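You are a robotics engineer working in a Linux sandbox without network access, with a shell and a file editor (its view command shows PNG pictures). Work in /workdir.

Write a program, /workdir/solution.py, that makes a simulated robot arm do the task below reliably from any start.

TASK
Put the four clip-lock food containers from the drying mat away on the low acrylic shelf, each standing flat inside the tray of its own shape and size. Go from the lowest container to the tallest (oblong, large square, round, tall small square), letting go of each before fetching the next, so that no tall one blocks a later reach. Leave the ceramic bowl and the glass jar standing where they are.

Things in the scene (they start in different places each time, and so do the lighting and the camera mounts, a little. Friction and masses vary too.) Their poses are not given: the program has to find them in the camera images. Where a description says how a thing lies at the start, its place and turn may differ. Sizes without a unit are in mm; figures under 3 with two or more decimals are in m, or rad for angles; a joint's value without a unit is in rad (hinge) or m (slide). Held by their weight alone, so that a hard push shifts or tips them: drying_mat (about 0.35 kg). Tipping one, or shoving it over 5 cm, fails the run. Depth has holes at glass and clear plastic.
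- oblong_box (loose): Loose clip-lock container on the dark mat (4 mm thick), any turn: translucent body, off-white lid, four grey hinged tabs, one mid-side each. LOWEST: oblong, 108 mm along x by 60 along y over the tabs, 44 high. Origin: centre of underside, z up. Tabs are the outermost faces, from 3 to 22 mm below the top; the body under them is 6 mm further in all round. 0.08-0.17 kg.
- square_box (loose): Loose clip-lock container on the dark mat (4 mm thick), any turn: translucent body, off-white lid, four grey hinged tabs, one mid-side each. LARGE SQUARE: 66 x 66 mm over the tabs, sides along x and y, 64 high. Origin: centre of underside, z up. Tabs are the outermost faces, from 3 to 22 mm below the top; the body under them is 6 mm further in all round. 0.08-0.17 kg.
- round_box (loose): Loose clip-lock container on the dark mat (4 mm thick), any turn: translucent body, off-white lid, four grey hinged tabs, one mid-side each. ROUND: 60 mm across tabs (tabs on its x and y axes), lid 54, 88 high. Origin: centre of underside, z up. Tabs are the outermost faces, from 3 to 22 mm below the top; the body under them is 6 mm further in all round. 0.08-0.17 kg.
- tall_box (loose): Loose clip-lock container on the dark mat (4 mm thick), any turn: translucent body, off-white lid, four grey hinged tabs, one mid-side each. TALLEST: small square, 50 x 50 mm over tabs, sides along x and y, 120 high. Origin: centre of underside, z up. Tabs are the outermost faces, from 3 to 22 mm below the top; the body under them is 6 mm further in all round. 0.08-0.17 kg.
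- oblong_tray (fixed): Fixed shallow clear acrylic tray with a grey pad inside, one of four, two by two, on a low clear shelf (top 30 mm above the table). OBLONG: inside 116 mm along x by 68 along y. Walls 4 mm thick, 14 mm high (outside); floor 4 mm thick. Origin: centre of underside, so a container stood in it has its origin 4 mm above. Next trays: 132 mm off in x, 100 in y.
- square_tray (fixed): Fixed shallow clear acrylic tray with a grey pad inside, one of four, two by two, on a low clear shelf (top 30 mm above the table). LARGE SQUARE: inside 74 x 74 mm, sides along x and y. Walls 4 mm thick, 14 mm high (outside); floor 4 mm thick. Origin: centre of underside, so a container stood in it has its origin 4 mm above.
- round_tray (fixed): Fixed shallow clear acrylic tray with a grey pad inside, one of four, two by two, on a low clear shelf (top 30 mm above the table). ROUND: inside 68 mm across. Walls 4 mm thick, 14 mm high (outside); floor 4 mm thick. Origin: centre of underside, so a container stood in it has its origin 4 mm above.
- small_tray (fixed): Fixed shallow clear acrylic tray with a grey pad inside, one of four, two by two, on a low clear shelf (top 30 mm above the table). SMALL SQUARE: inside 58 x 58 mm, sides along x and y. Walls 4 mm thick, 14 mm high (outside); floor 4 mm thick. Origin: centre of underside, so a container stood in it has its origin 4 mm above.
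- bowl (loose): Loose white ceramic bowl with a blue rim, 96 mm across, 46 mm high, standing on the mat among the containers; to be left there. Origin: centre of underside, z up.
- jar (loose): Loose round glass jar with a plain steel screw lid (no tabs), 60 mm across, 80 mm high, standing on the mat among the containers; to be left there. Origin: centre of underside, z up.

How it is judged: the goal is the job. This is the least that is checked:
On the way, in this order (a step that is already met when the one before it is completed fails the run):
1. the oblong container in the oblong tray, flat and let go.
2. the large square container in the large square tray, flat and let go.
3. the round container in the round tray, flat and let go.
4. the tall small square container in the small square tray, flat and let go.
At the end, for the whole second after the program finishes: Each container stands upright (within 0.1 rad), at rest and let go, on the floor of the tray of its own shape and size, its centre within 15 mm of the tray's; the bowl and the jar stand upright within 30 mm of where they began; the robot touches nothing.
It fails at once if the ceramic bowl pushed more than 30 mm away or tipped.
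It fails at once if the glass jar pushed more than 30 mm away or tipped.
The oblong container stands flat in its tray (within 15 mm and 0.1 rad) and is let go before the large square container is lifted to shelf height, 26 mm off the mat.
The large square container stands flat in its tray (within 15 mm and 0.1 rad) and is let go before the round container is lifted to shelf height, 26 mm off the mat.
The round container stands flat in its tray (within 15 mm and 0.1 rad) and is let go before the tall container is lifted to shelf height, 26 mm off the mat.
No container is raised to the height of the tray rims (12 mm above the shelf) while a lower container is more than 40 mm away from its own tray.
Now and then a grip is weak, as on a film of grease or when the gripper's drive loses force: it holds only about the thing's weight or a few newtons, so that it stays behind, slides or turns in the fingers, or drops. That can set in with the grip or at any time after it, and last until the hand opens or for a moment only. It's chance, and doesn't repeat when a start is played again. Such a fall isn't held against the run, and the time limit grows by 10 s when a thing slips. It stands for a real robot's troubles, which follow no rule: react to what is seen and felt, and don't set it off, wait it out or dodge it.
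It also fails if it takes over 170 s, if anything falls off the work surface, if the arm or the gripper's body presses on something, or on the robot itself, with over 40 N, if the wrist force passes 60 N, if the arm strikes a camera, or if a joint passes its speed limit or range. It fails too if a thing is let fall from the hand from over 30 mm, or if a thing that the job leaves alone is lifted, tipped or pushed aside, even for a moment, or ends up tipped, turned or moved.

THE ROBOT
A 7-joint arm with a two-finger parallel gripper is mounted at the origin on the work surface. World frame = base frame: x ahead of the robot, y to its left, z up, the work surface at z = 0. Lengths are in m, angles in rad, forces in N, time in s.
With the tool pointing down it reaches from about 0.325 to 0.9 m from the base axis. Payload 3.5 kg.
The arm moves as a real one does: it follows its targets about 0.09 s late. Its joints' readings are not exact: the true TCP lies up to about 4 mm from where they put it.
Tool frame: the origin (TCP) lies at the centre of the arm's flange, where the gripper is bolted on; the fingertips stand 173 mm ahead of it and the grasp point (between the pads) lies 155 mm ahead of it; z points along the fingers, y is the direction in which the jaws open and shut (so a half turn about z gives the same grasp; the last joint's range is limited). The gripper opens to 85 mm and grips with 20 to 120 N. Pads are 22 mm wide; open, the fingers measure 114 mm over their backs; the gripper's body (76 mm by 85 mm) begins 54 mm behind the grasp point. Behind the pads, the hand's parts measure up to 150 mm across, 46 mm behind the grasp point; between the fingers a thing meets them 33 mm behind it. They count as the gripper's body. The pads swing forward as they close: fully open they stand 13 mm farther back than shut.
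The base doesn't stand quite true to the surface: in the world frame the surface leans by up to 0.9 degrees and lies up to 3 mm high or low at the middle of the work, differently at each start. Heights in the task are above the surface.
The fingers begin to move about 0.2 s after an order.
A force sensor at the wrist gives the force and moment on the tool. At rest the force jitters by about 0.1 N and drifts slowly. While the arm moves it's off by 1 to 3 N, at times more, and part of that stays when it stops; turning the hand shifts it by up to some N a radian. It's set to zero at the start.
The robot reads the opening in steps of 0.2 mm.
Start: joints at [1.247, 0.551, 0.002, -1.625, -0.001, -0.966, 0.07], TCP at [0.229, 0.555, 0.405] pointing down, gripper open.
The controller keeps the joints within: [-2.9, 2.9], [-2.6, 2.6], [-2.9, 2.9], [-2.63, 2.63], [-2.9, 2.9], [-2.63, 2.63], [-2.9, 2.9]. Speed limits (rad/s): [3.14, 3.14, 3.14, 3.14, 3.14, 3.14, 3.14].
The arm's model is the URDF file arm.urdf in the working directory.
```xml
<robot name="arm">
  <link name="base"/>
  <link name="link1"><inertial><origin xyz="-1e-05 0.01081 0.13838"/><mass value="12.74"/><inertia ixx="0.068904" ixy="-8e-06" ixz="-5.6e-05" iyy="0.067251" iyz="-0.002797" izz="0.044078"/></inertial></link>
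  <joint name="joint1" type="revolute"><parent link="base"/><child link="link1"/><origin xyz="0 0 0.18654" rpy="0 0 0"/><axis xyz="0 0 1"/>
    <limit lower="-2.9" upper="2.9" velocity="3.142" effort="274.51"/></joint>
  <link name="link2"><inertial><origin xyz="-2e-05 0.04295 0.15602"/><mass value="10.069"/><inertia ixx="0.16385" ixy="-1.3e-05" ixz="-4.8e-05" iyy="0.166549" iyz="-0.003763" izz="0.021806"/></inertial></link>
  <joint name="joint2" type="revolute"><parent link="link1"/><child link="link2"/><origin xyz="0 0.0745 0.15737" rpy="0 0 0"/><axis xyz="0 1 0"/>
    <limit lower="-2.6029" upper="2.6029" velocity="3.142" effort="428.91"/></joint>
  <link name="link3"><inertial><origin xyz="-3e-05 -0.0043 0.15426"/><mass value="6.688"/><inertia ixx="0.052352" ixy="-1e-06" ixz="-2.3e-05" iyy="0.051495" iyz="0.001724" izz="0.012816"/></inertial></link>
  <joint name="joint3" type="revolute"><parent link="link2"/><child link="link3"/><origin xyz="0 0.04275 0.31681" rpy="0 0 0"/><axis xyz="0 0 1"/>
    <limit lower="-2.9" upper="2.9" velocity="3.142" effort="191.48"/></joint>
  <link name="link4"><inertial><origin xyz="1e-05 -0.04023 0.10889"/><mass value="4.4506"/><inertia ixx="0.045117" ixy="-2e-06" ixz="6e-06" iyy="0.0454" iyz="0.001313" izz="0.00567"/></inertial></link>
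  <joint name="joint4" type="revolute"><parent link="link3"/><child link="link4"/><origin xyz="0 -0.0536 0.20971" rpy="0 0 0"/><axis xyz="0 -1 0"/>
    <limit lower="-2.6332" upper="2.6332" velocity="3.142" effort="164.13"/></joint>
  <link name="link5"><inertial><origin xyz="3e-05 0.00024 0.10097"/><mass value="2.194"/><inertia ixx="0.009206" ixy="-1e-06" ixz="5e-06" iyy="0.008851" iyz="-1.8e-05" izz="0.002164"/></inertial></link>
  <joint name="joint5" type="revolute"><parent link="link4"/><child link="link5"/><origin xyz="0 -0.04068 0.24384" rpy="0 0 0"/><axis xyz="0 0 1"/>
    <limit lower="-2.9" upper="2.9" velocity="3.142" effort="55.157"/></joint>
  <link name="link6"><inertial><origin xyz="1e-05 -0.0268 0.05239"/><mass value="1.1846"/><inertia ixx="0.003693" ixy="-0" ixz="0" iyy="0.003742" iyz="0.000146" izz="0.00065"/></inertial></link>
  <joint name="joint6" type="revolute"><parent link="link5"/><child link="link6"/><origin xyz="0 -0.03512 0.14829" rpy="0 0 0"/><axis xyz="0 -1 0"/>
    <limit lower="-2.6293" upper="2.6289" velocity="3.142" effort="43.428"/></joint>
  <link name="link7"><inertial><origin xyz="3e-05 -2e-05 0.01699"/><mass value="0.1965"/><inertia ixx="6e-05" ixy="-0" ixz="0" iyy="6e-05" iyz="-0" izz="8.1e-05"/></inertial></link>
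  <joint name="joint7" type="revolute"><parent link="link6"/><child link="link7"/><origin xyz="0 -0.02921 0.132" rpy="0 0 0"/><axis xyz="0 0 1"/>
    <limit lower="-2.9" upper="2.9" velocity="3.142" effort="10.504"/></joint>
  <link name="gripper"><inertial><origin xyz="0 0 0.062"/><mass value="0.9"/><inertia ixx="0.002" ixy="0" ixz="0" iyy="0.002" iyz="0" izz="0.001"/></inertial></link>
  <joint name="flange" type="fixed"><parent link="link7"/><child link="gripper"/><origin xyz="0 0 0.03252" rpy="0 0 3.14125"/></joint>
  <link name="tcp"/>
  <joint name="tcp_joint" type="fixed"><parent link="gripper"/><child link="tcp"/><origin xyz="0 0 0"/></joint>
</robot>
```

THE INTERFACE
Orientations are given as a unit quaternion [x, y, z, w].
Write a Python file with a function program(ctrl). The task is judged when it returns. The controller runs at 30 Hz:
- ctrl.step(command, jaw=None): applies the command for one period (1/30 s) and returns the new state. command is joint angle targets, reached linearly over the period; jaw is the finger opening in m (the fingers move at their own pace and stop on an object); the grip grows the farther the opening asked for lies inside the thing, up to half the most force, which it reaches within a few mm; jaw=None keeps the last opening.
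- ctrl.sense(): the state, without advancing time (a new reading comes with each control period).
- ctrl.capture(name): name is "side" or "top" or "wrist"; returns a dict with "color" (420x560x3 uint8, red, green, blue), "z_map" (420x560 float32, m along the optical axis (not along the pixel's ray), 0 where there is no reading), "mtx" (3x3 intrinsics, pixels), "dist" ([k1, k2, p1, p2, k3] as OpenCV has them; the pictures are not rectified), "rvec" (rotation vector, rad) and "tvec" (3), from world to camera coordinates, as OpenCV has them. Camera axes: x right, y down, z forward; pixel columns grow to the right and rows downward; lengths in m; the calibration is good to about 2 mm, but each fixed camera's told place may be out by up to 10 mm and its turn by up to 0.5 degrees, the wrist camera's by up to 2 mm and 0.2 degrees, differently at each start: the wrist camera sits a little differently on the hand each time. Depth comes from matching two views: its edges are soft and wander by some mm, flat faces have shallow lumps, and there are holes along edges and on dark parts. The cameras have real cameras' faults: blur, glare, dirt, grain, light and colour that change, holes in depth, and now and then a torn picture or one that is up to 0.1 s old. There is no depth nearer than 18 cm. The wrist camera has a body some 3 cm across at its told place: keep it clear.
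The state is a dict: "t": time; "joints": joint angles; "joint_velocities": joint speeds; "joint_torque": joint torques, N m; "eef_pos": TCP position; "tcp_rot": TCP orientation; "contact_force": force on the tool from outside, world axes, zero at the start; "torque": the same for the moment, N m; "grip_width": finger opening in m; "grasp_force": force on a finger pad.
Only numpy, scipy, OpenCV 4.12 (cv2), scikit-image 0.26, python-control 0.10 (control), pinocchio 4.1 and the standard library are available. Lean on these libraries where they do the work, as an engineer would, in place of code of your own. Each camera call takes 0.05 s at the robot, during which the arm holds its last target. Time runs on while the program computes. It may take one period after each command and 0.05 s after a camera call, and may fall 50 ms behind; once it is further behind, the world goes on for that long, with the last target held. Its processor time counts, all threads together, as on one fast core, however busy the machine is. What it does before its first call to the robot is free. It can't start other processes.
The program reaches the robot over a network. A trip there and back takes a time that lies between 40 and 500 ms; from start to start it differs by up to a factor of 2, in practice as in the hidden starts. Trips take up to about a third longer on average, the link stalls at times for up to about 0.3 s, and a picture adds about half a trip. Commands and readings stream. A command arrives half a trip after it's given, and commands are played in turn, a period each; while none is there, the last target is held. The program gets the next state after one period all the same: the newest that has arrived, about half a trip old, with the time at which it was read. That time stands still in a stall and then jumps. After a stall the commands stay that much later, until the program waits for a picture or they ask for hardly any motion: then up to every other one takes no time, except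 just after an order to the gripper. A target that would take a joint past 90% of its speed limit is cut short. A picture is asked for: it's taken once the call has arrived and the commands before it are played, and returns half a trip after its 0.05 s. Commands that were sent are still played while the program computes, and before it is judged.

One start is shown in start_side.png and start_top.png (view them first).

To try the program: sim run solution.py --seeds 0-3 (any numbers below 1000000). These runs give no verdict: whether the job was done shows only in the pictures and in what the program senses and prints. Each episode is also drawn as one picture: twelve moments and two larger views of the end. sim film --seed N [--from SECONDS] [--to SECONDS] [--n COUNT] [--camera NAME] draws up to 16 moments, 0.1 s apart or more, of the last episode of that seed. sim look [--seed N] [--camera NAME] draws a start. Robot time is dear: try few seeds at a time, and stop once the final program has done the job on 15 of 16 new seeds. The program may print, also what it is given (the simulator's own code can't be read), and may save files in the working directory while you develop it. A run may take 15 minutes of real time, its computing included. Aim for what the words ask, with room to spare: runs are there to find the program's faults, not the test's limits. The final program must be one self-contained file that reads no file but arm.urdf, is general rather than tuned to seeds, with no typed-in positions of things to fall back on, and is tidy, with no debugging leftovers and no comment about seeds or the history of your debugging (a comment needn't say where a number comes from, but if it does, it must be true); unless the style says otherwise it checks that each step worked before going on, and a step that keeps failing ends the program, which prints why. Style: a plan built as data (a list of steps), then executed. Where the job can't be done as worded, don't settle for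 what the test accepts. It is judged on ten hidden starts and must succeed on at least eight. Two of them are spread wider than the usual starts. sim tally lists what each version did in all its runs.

View /workdir/start_side.png

View /workdir/start_top.png

```bash
cd /workdir; ls -la; sim --help; nproc; python -V; python -c "import matplotlib"
```

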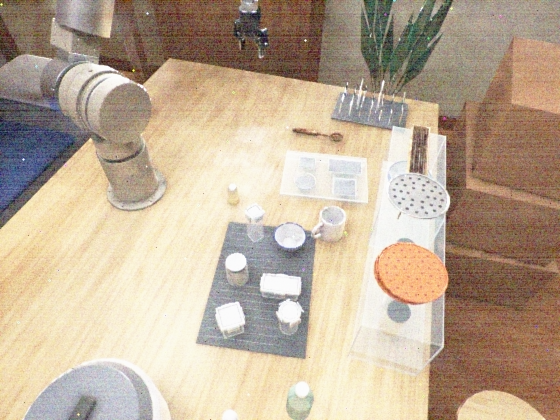

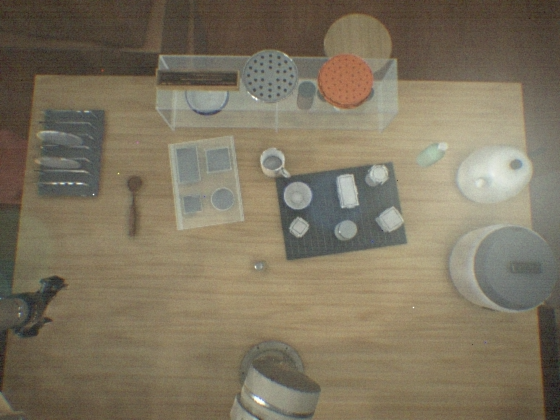

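```text
total 820
drwxr-xr-x  3 agent agent   4096 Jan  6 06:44 .
drwxr-xr-x 23 root  root    4096 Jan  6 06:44 ..
-rw-r--r--  1 agent agent   3485 Jan  1  1970 arm.urdf
drwxr-xr-x  2 agent agent   4096 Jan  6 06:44 pics
-rw-r--r--  1 agent agent 462680 Jan  1  1970 start_side.png
-rw-r--r--  1 agent agent 360296 Jan  1  1970 start_top.png
usage: sim [-h] {run,look,film,tally} ...

positional arguments:
  {run,look,film,tally}

options:
  -h, --help            show this help message and exit
4
Python 3.13.15
```

```bash
cd /workdir; sim run --help; sim look --help; sim film --help; sim tally --help; for s in 1 2 3 4 5 6; do sim look --seed $s --camera top; done; ls pics
```

```text
usage: sim run [-h] [--seeds SEEDS] [--film] program

positional arguments:
  program

options:
  -h, --help     show this help message and exit
  --seeds SEEDS
  --film
usage: sim look [-h] [--seed SEED] [--camera CAMERA]

options:
  -h, --help       show this help message and exit
  --seed SEED
  --camera CAMERA
usage: sim film [-h] [--seed SEED] [--from START] [--to STOP] [--n N]
                [--camera CAMERA]

options:
  -h, --help       show this help message and exit
  --seed SEED
  --from START
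  --to STOP
  --n N
  --camera CAMERA
usage: sim tally [-h] [program]

positional arguments:
  program

options:
  -h, --help  show this help message and exit
picture: /workdir/pics/look_1.png
picture: /workdir/pics/look_2.png
picture: /workdir/pics/look_3.png
picture: /workdir/pics/look_4.png
picture: /workdir/pics/look_5.png
picture: /workdir/pics/look_6.png
look_1.png
look_2.png
look_3.png
look_4.png
look_5.png
look_6.png
```

```bash
cd /workdir; python -c "
import cv2,numpy as np
a=[cv2.imread(f'pics/look_{i}.png') for i in range(1,7)]
print(a[0].shape)
cv2.imwrite('m.png',np.vstack([np.hstack(a[:3]),np.hstack(a[3:])]))"
```

View /workdir/m.png

```text
(420, 560, 3)
```

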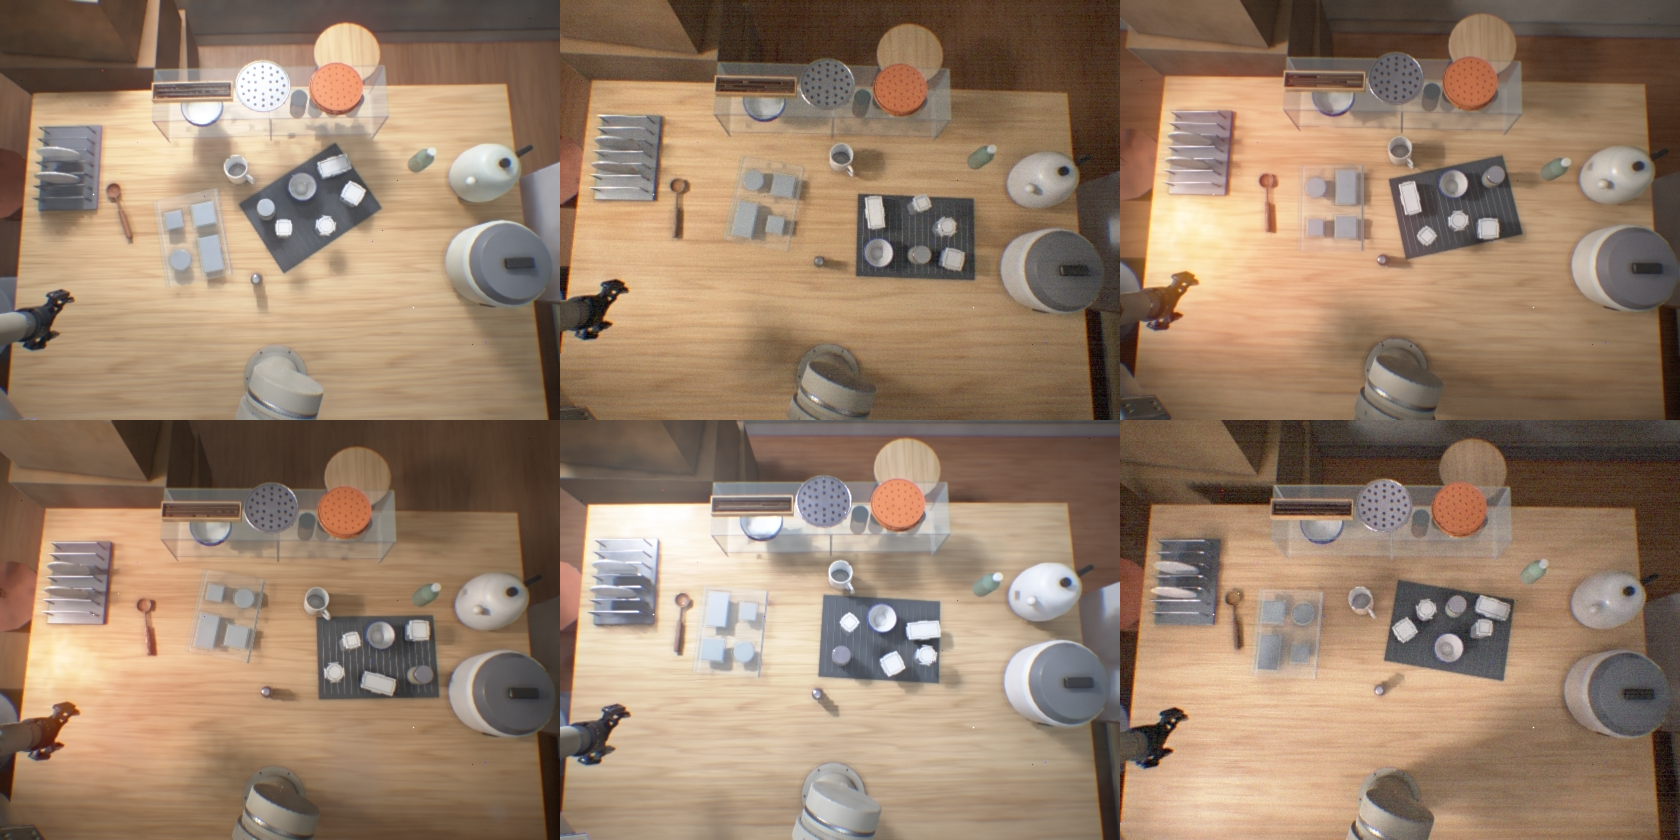

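```bash
cd /workdir; mkdir -p data; cat > probe.py <<'E'
import numpy as np, pinocchio as pin, pickle, time, cv2
from scipy.spatial.transform import Rotation as Rot
M=pin.buildModelFromUrdf('arm.urdf'); D=M.createData(); F=M.getFrameId('tcp')
def fk(q):
    pin.framesForwardKinematics(M,D,q); return D.oMf[F].copy()
def ik(p,R,q):
    q=q.copy()
    for i in range(100):
        T=fk(q); e=np.r_[p-T.translation,pin.log3(R@T.rotation.T)]
        J=pin.computeFrameJacobian(M,D,q,F,pin.LOCAL_WORLD_ALIGNED)
        J[:,2]=0
        dq=np.linalg.lstsq(J,e,rcond=1e-4)[0]; q+=dq*min(1,.3/max(1e-9,abs(dq).max()))
    return q
def down(a): return Rot.from_euler('z',a).as_matrix()@np.diag([1,-1,-1.])
def program(ctrl):
    s=ctrl.sense(); q=np.array(s['joints']); print(s); print(fk(q))
    out=[]
    def cap(n):
        t=ctrl.sense()['t']; c=ctrl.capture(n); c['name']=n; c['s']=ctrl.sense(); out.append(c); print(n,t,c['s']['t'])
    for n in ['top','top','top','side','wrist']: cap(n)
    c=out[-1]; R=cv2.Rodrigues(np.array(c['rvec']))[0]; T=fk(q)
    print(c['mtx'],c['dist']); cp=-R.T@np.ravel(c['tvec'])
    print('cam in tool',T.rotation.T@(cp-T.translation),T.rotation.T@R.T)
    a0=np.arctan2(T.rotation[1,0],T.rotation[0,0]); print(a0)
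    for p in [(0.53,0.19,.45),(0.53,0.19,.35),(0.53,-.2,.45),(0.53,-.2,.38)]:
        q1=ik(np.array(p),down(a0-1.18),q); print(q1)
        for u in np.linspace(0,1,50): ctrl.step(q+(q1-q)*(u**3*(10-15*u+6*u*u)))
        q=q1
        for i in range(10): ctrl.step(q)
        cap('wrist'); cap('wrist')
    pickle.dump(out,open('data/p%d.pkl'%time.time(),'wb'))
E
sim run probe.py --seeds 1; ls data
```

```text
seed 1: ran (14.82 s, 0.26 s of it while the program computed)
  peaks (forces smoothed over 0.04 s; joint_speed as a share of its limit): {'wrist_N': 1.39, 'joint_speed': 0.31}
  printed:
    {'t': 0.0, 'joints': array([ 1.24700192e+00,  5.60176022e-01,  3.32426896e-03, -1.62457081e+00,
            1.37142275e-04, -9.65525496e-01,  7.02980029e-02]), 'joint_velocities': array([-3.34449946e-03, -4.06558678e-04, -4.93912306e-04,  1.70098884e-03,
            2.74969129e-07,  6.24258683e-04,  3.41141373e-04]), 'joint_torque': array([-8.84401688e-01, -6.59844967e+01, -5.91733521e+00,  1.89982352e+01,
           -1.27730335e+00, -4.40538452e-02,  4.20836455e-03]), 'eef_pos': array([0.22835994, 0.55549877, 0.39925131]), 'tcp_rot': array([ 0.83098901,  0.55627112, -0.00400363,  0.00191753]), 'contact_force': array([0., 0., 0.]), 'torque': array([ 0.00231449, -0.00529545,  0.00156671]), 'grasp_force': 0.0, 'grip_width': 0.085488}
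      R =
       0.381097    0.924524 -0.00452062
       0.924493   -0.381122 -0.00764109
    -0.00878728 -0.00126728   -0.999961
      p =  0.22836 0.555499 0.399251
    
    top 0.0 0.2917
    top 0.2917 0.6917
    top 0.6917 1.0917
    side 1.0917 1.5
    wrist 1.5 1.9
    [[378.35    0.    280.375]
     [  0.    378.175 209.85 ]
     [  0.      0.      1.   ]] [-0.028   0.0185  0.      0.      0.    ]
    cam in tool [ 0.07767954 -0.00363931  0.03055601] [[ 1.09201760e-03 -9.52443472e-01 -3.04713374e-01]
     [ 9.99999194e-01  1.23743712e-03 -2.84110218e-04]
     [ 6.47662561e-04 -3.04712818e-01  9.52444056e-01]]
    1.179797481755685
    [ 0.41543436  0.44474217  0.00332427 -1.67484531 -0.00167634 -1.02200794
      0.41985489]
    wrist 3.9 4.3
    wrist 4.3 4.7083
    [ 0.41547365  0.56296896  0.00332427 -1.78321522 -0.00248429 -0.79541251
      0.42056905]
    wrist 6.7083 7.1167
    wrist 7.1167 7.5167
    [-0.29005808  0.45038593  0.00332427 -1.66535734 -0.0016922  -1.02585218
     -0.28564295]
    wrist 9.5167 9.925
    wrist 9.925 10.3333
    [-0.29003324  0.52880341  0.00332427 -1.74606513 -0.00220029 -0.86672771
     -0.28519355]
    wrist 12.3333 12.7417
    wrist 12.7417 13.15
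seed 1 drawn, picture: /workdir/pics/film_1_1.png
1 run
p1799217963.pkl
```

```bash
cd /workdir; cat > viz.py <<'E'
import pickle,sys,cv2,numpy as np
def cloud(c):
    K=np.array(c['mtx']);h,w=c['z_map'].shape
    uv=np.stack(np.meshgrid(np.arange(w),np.arange(h)),-1).reshape(-1,1,2).astype(np.float32)
    n=cv2.undistortPoints(uv,K,np.array(c['dist'])).reshape(h,w,2)
    P=np.dstack([n,np.ones((h,w))])*c['z_map'][...,None]
    R=cv2.Rodrigues(np.array(c['rvec']))[0]
    return (P-np.ravel(c['tvec']))@R
def pair(c,lo=-.01,hi=.13):
    z=cloud(c)[...,2]; d=cv2.applyColorMap(np.uint8(np.clip((z-lo)/(hi-lo),0,1)*255),cv2.COLORMAP_TURBO); d[c['z_map']==0]=0
    return np.vstack([c['color'][...,::-1],d])
if __name__=='__main__':
    o=pickle.load(open(sys.argv[1],'rb'))
    cv2.imwrite('m.png',np.hstack([pair(o[int(i)]) for i in sys.argv[2:]]))
E
python viz.py data/p*.pkl 0 5 7; cp m.png m2.png; python viz.py data/p*.pkl 3 9 11
```

View /workdir/m2.png

View /workdir/m.png

View /workdir/pics/film_1_1.png

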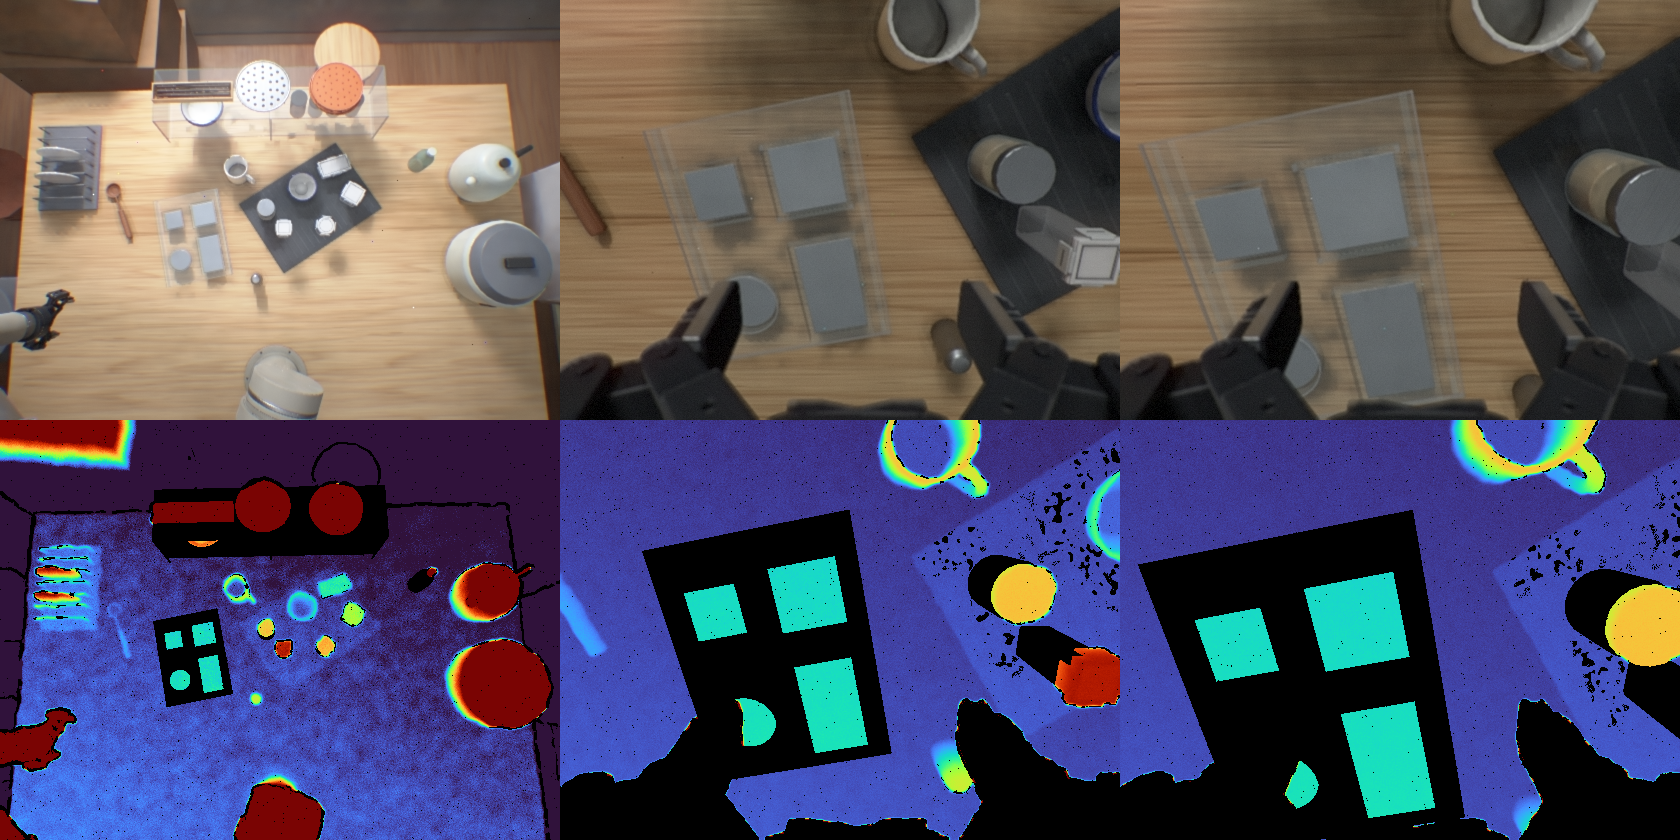

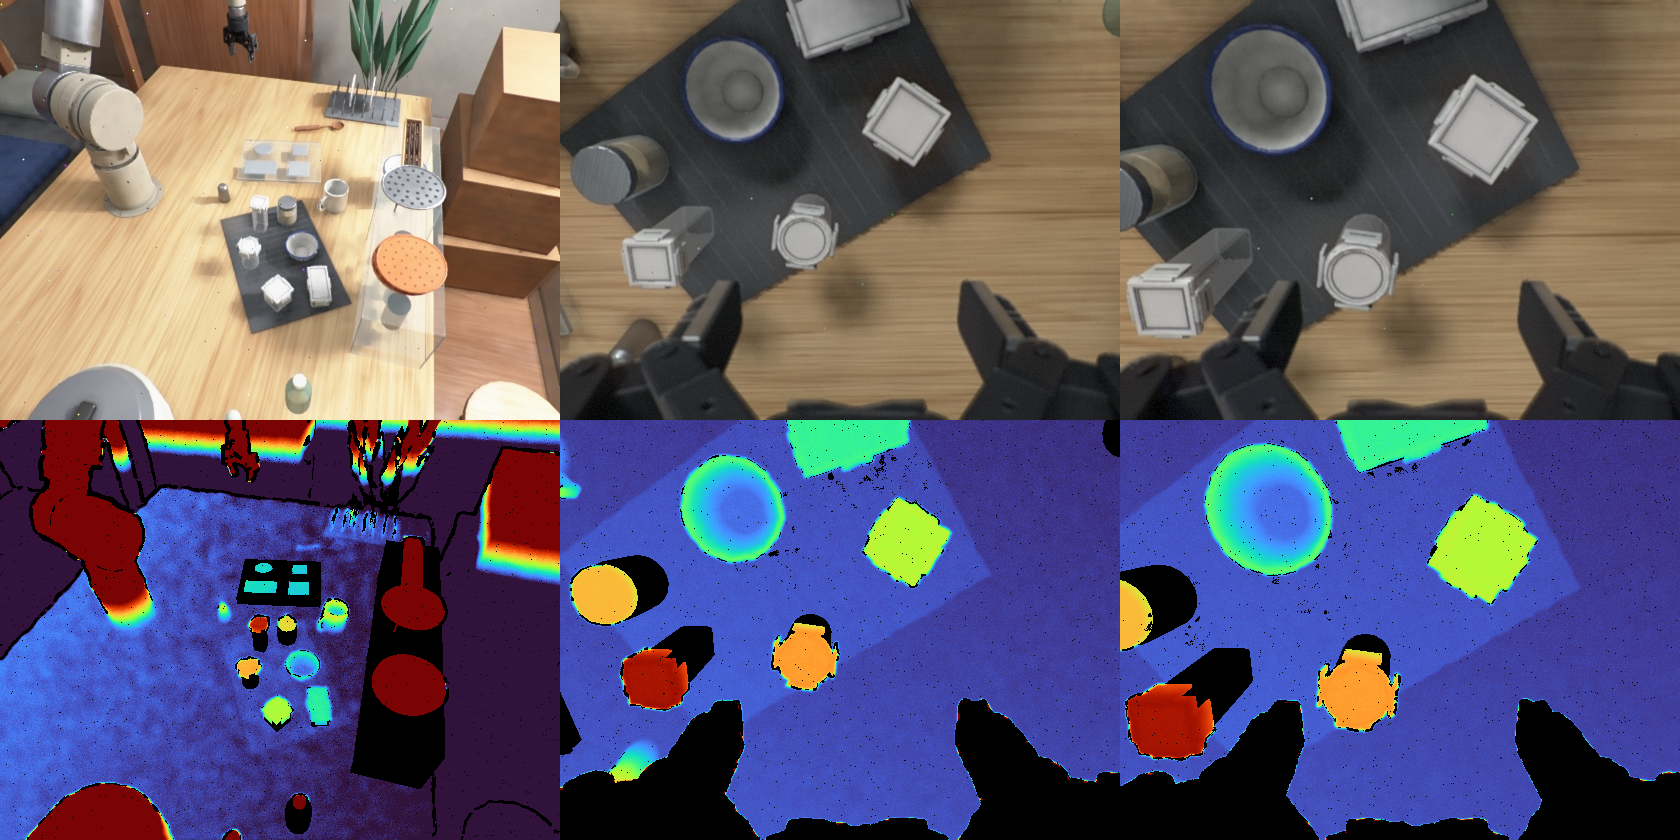

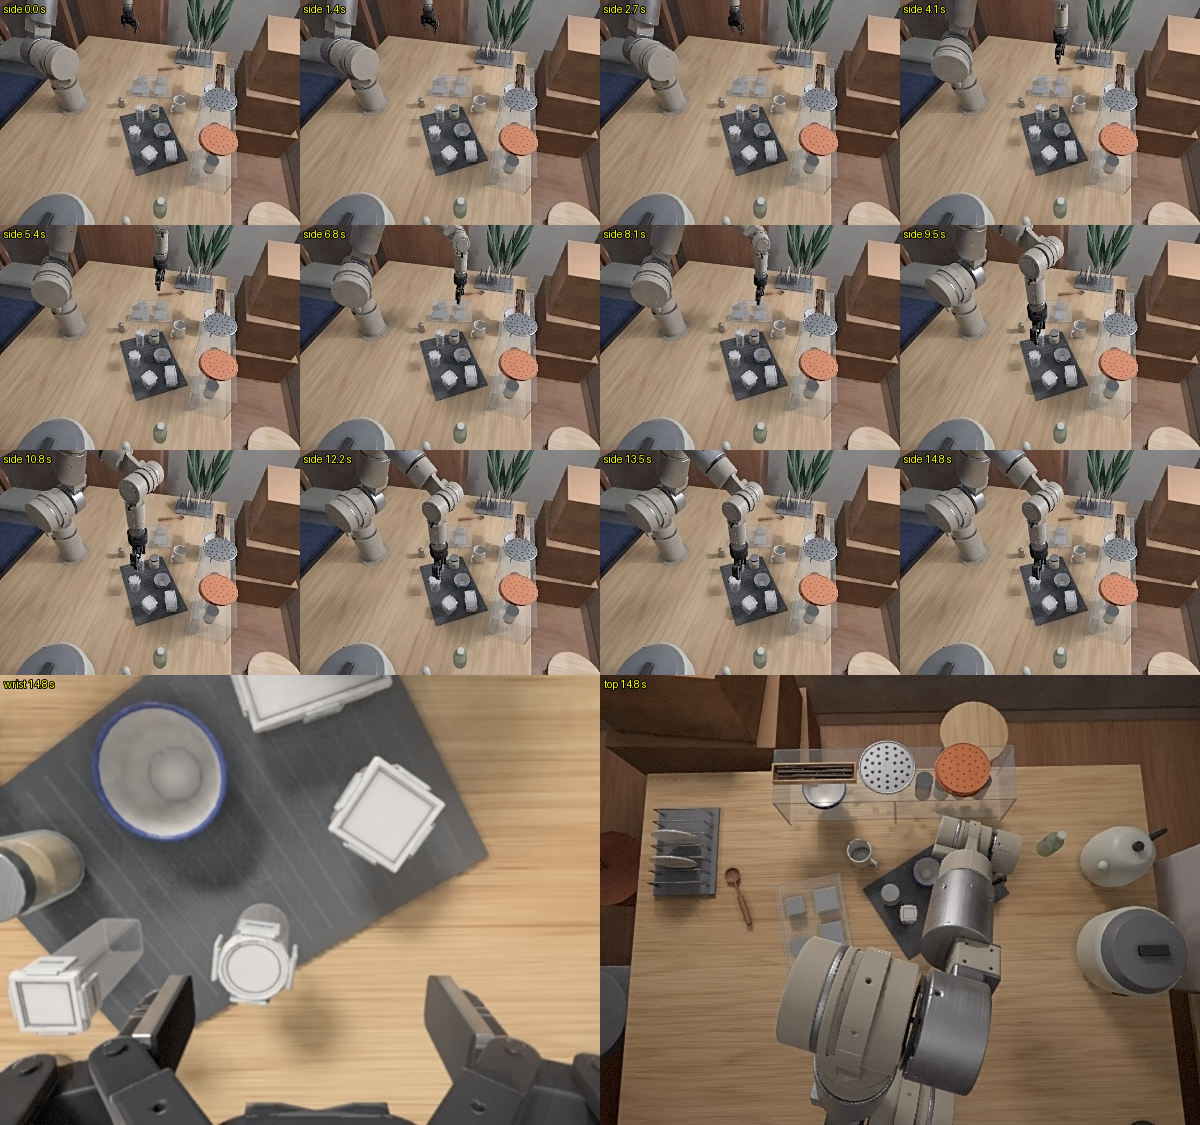

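```bash
cd /workdir; cat > a.py <<'E'
import pickle,glob,numpy as np,cv2
from viz import *
np.set_printoptions(precision=4,suppress=True,linewidth=150)
o=pickle.load(open(glob.glob('data/p*')[0],'rb'))
Q={4:[1.247, 0.551, 0.002, -1.625, -0.001, -0.966, 0.07],6:[0.41543436,0.44474217,0.00332427,-1.67484531,-0.00167634,-1.02200794,0.41985489],8:[0.41547365,0.56296896,0.00332427,-1.78321522,-0.00248429,-0.79541251,0.42056905],10:[-0.29005808,0.45038593,0.00332427,-1.66535734,-0.0016922,-1.02585218,-0.28564295],12:[-0.29003324,0.52880341,0.00332427,-1.74606513,-0.00220029,-0.86672771,-0.28519355]}
for i,q in Q.items(): s=o[i]['s'];print(s['joints']-q,s['joint_torque'],s['contact_force'],s['eef_pos'])
ims=[]
for i in [0,1,3,5,6,7,9,11]:
    c=o[i];P=cloud(c);ok=(c['z_map']>0)&(abs(P[...,2])<.02)&(P[...,0]>.25)&(P[...,0]<.8)&(abs(P[...,1])<.5)
    p=P[ok];A=np.c_[p[:,:2]-[.55,0],np.ones(len(p))];m=np.ones(len(p),bool)
    for t in [.006,.004,.003,.002,.002,.002]:
        k=np.linalg.lstsq(A[m],p[m,2],rcond=None)[0];m=abs(A@k-p[:,2])<t
    R=cv2.Rodrigues(np.array(c['rvec']))[0]
    print(i,k,m.mean(),(A@k-p[:,2])[m].std(),-R.T@np.ravel(c['tvec']),c['mtx'][0,0])
    h=P[...,2]-(P[...,:2]-[.55,0])@k[:2]-k[2]
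    n,l,st,_=cv2.connectedComponentsWithStats(np.uint8((h>.025)&(c['z_map']>0)))
    for j in range(1,n):
        if st[j,4]>(800 if i>4 else 100) and i in(0,5,7,9,11):
            hh=np.median(h[l==j]); mm=(l==j)&(abs(h-hh)<.003); r=cv2.minAreaRect(np.float32(P[mm][:,:2]*1000)); print('   ',round(hh*1000,1),np.r_[r[0],r[1],r[2]].round(1))
c=o[11]; a=pair(c,.05,.13)
cv2.imwrite('m.png',cv2.resize(np.hstack([a[50:350,:430],a[470:770,:430]]),None,fx=2.2,fy=2.2,interpolation=cv2.INTER_CUBIC))
E
python a.py
```

View /workdir/m.png

```text
[0.0001 0.0092 0.0014 0.0005 0.0012 0.0005 0.0003] [ -0.8817 -65.9934  -5.917   18.8753  -1.2782  -0.0446   0.0027] [ 0.1047  0.1209 -0.0235] [0.2283 0.5556 0.3992]
[ 0.0005 -0.0001  0.0001 -0.      0.     -0.0001  0.    ] [  2.7444 -55.4222  -4.9893  16.3829  -2.0192  -0.4665   0.1119] [-6.9209 -0.368  -0.2177] [0.5299 0.1903 0.4501]
[ 0. -0. -0.  0. -0.  0.  0.] [ -4.0032 -59.2575  -7.7816  13.5324  -1.6737   0.5022   0.0727] [-6.8049 -0.2668  0.0746] [0.53 0.19 0.35]
[ 0.0002 -0.0001 -0.     -0.     -0.      0.     -0.0001] [  1.6023 -55.5052  -1.3067  19.8128  -0.4425  -0.4802  -0.0662] [-6.8379 -0.1554 -0.169 ] [ 0.53   -0.1999  0.4501]
[-0.     -0.      0.0002  0.     -0.0001  0.     -0.    ] [ -3.2085 -57.5444  -5.3676  14.3389  -1.8187   0.5122   0.1256] [-6.9858 -0.278   0.1974] [ 0.5301 -0.2     0.38  ]
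0 [-0.015   0.0069 -0.0035] 0.44421206734288404 0.0011247282518820538 [0.339  0.0017 1.2443] 376.80125
    130.0 [1151.2  700.4   99.9  394.3    8.5]
    227.7 [856.5  31.3 152.  157.8  25.5]
    201.9 [ 867.  -183.5  148.   162.2   24.3]
    201.4 [858.  240.3 237.6  63.2  88.8]
    101.2 [799.1 230.8  19.3  92.9   1.3]
    162.0 [ 621.3 -668.6  190.8  135.8   84.5]
    67.3 [715.4 709.4  11.2 123.1   3.2]
    45.4 [ 666.4 -194.5   50.1  100.6   19.7]
    51.2 [652.2 124.4 105.2  69.9  24.2]
    53.9 [636.7 709.7  50.1 143.3   0.2]
    33.9 [602.5 -86.1  92.6  94.7  87.9]
    64.6 [ 564.7 -245.4   56.4   62.3   67.6]
    80.4 [525.2  33.   40.3  50.1  74.7]
    35.0 [516.6 238.8  69.7  69.9   9.2]
    34.1 [499.  336.   52.6  54.6   7.6]
    86.5 [ 463.6 -149.1   44.4   48.4   38.3]
    193.8 [ 335.8 -661.1  196.7  203.9   62.2]
    119.7 [453.9 -18.7  36.1  39.6  88.4]
    34.2 [386.8 214.8 111.3  64.3  10.3]
    34.1 [369.  313.1  61.7  60.6  89.1]
    54.0 [304.6  65.9  20.1  28.   81.9]
    391.7 [223.7 551.2  65.1  53.8   5.1]
    397.8 [ 60.5  -0.1 151.6  83.   89.1]
    682.6 [144.6 382.7  38.3   3.3  65.4]
1 [-0.0149  0.0062 -0.0034] 0.4496020525709498 0.0011166199263198543 [0.339  0.0017 1.2443] 376.80125
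3 [-0.0166 -0.0014 -0.0038] 0.5309630985987132 0.0011046792886343917 [ 0.7313 -0.7266  0.9092] 378.28875
5 [-0.0151  0.0023 -0.0018] 0.7259131249343874 0.0008984307660045488 [0.6075 0.1939 0.4195] 378.34999999999997
    65.1 [655.  110.5  94.6  55.6  85.2]
    43.3 [598.4 -62.   83.   29.   12.8]
    34.3 [521.5 228.5  70.4  70.4  10.6]
    82.7 [533.5  25.6  53.2  51.8  82.1]
    34.6 [502.9 326.6  54.3  55.1  10.8]
    120.9 [465.4 -29.   48.6  48.6   0.3]
    34.3 [392.  204.  112.6  64.2  10.7]
    34.5 [373.3 289.1  62.9  39.7   3.1]
    55.6 [311.9  59.8  44.4  26.7  26. ]
6 [-0.015   0.0024 -0.0018] 0.730189793063294 0.000896354424400835 [0.6075 0.1939 0.4195] 378.34999999999997
7 [-0.0172  0.0017 -0.0019] 0.752792062749987 0.0008557690541337187 [0.6077 0.1935 0.3197] 378.34999999999997
    64.8 [645.5 108.6  95.   36.1  83.1]
    34.3 [521.5 227.6  70.8  70.4  10.7]
    82.7 [531.6  29.2  54.7  44.7  11.9]
    34.5 [503.1 325.6  54.4  55.4  10.9]
    34.0 [392.2 203.2 113.1  64.2  10.6]
    34.3 [367.2 281.9  25.1  49.9  66.2]
9 [-0.0058  0.012   0.0028] 0.6261278726662154 0.0010562378743260003 [ 0.6075 -0.1965  0.4195] 378.34999999999997
    43.6 [ 661.4 -203.4   46.3  106.9    0.7]
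    40.0 [606.1 -92.5  96.4  95.7  32.4]
    64.6 [ 577.9 -256.7   65.    63.5   57.9]
    80.3 [532.5  21.8  51.1  54.1   5.3]
    88.3 [ 474.2 -163.3   57.    59.1   38.7]
    119.5 [464.  -32.6  51.   49.    7.9]
11 [-0.0041  0.0155  0.0042] 0.7257506973347018 0.0010525601473569464 [ 0.6077 -0.1964  0.3496] 378.34999999999997
    42.7 [ 654.7 -204.8   33.7  107.8    1.8]
    39.3 [606.2 -92.8  96.8  98.3  29. ]
    63.9 [ 577.7 -257.7   65.4   64.7   58.1]
    78.5 [529.    3.8  17.9  49.2  77.5]
    87.6 [ 472.5 -162.7   57.6   60.7   82.7]
    118.3 [463.8 -32.3  50.7  50.7  86.4]
```

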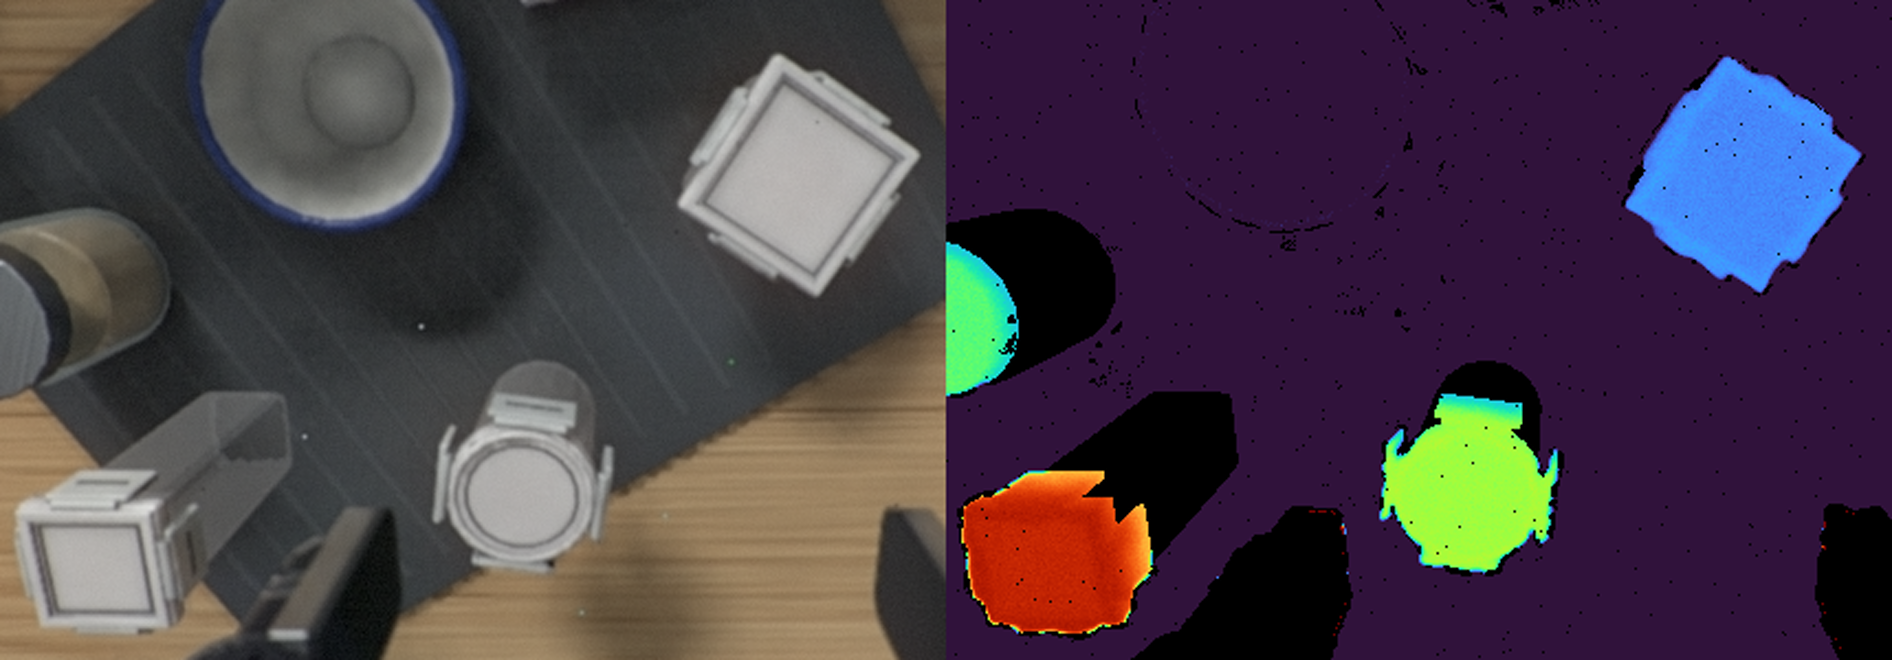

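```bash
cd /workdir; cat > a.py <<'E'
import pickle,glob,numpy as np,cv2
import matplotlib; matplotlib.use('Agg'); import matplotlib.pyplot as plt
from viz import *
o=pickle.load(open(glob.glob('data/p*')[0],'rb'))
f,ax=plt.subplots(3,4,figsize=(18,13))
for j,(i,x,y,a) in enumerate([(9,.664,-.204,22),(11,.5777,-.2577,58),(11,.4725,-.1627,-8),(11,.4638,-.0323,-2)]):
    c=o[i];P=cloud(c)[c['z_map']>0];a=np.radians(a)
    q=(P-[x,y,0])@np.array([[np.cos(a),-np.sin(a),0],[np.sin(a),np.cos(a),0],[0,0,1]])*1000
    q=q[(np.hypot(q[:,0],q[:,1])<60)&(q[:,2]>15)]
    t=np.median(q[:,2]);print(t);q=q[q[:,2]>t-30]
    ax[0,j].scatter(q[:,0],q[:,1],c=q[:,2]-t,s=3,vmin=-10,vmax=2,cmap='turbo');ax[1,j].scatter(q[:,0],q[:,2]-t,s=1);ax[2,j].scatter(q[:,1],q[:,2]-t,s=1)
for a in ax.flat:a.set_aspect(1);a.grid()
plt.tight_layout();plt.savefig('m.png')
E
python a.py
```

View /workdir/m.png

```text
43.31525259532856
64.04184685843856
89.60327836910858
122.38243935147935
```

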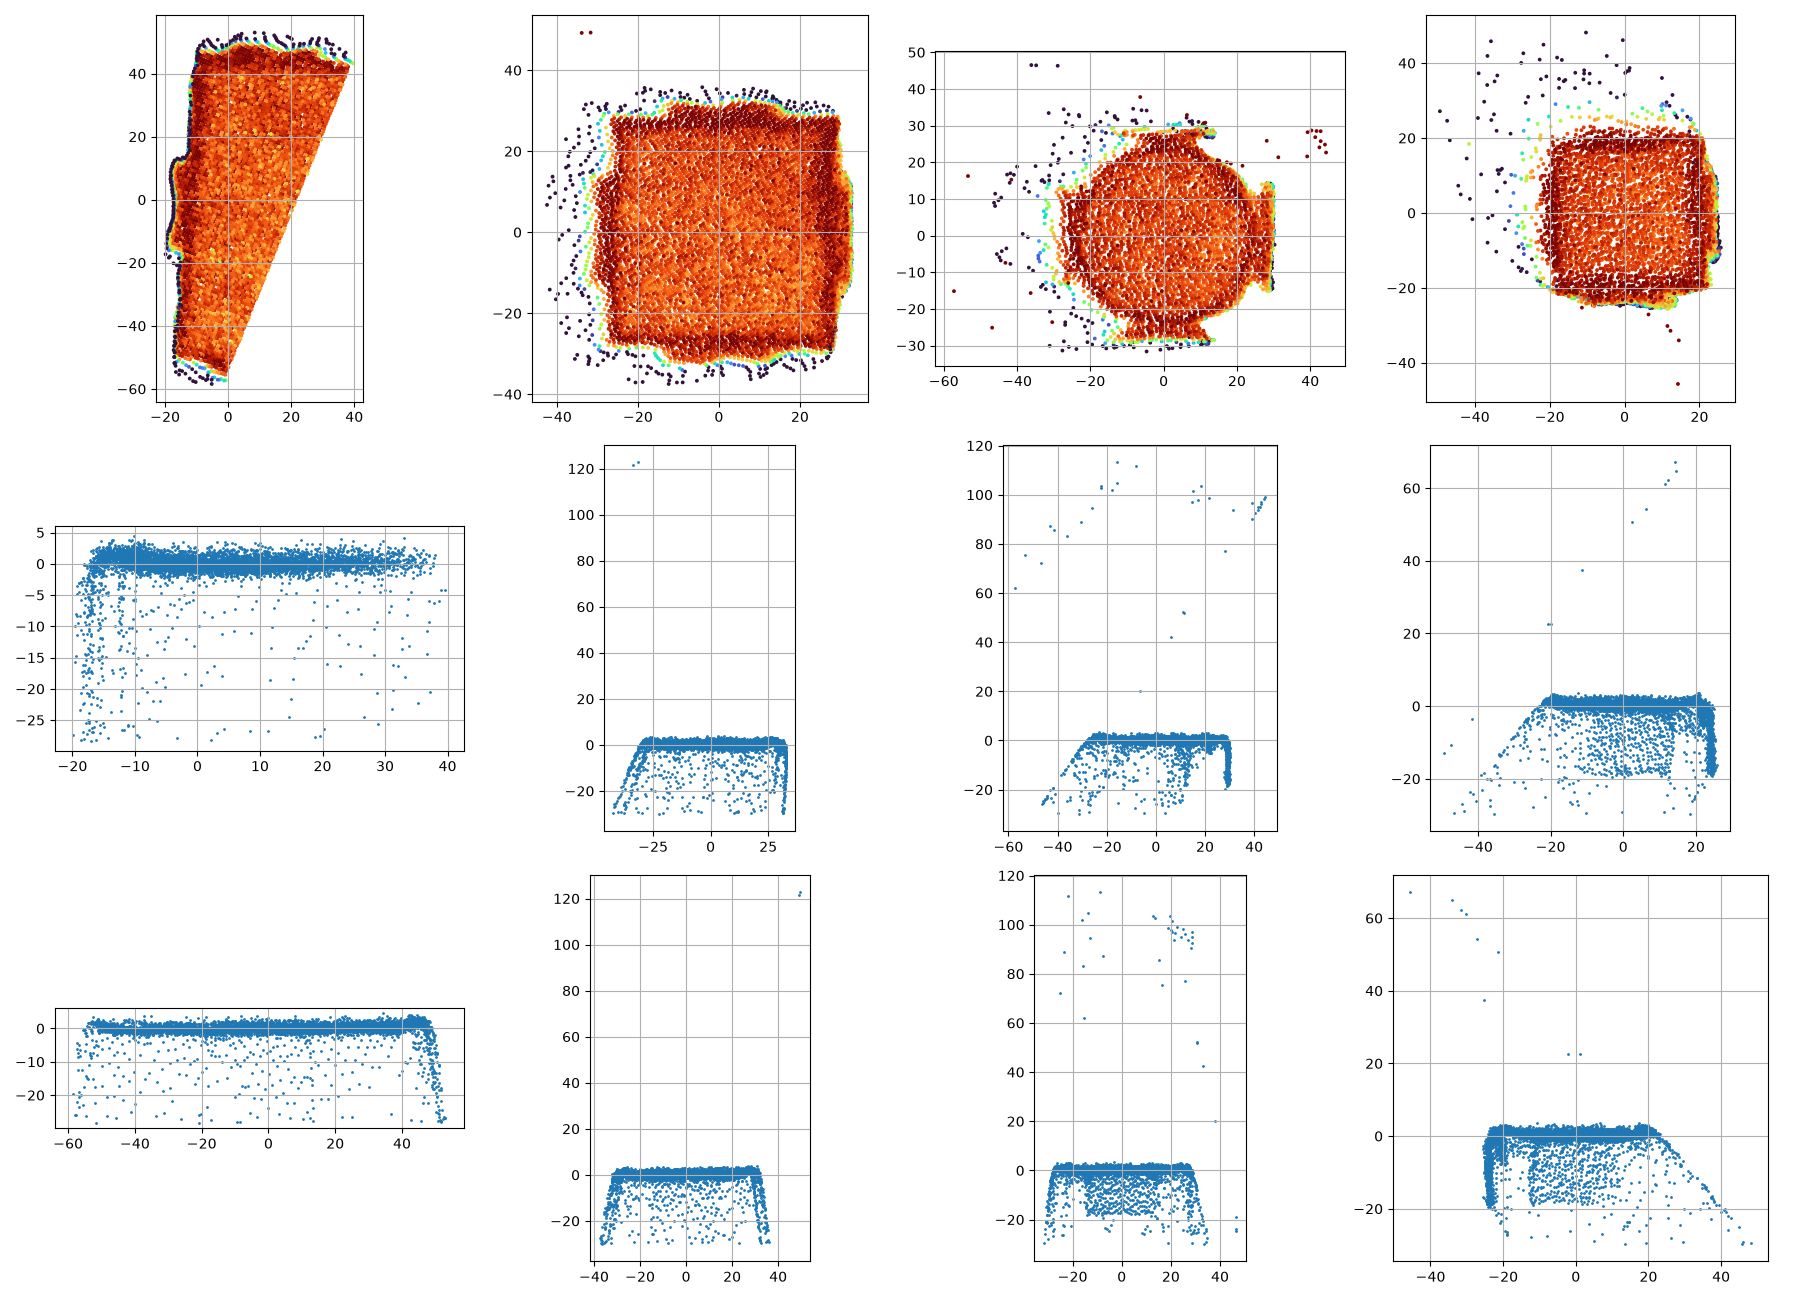

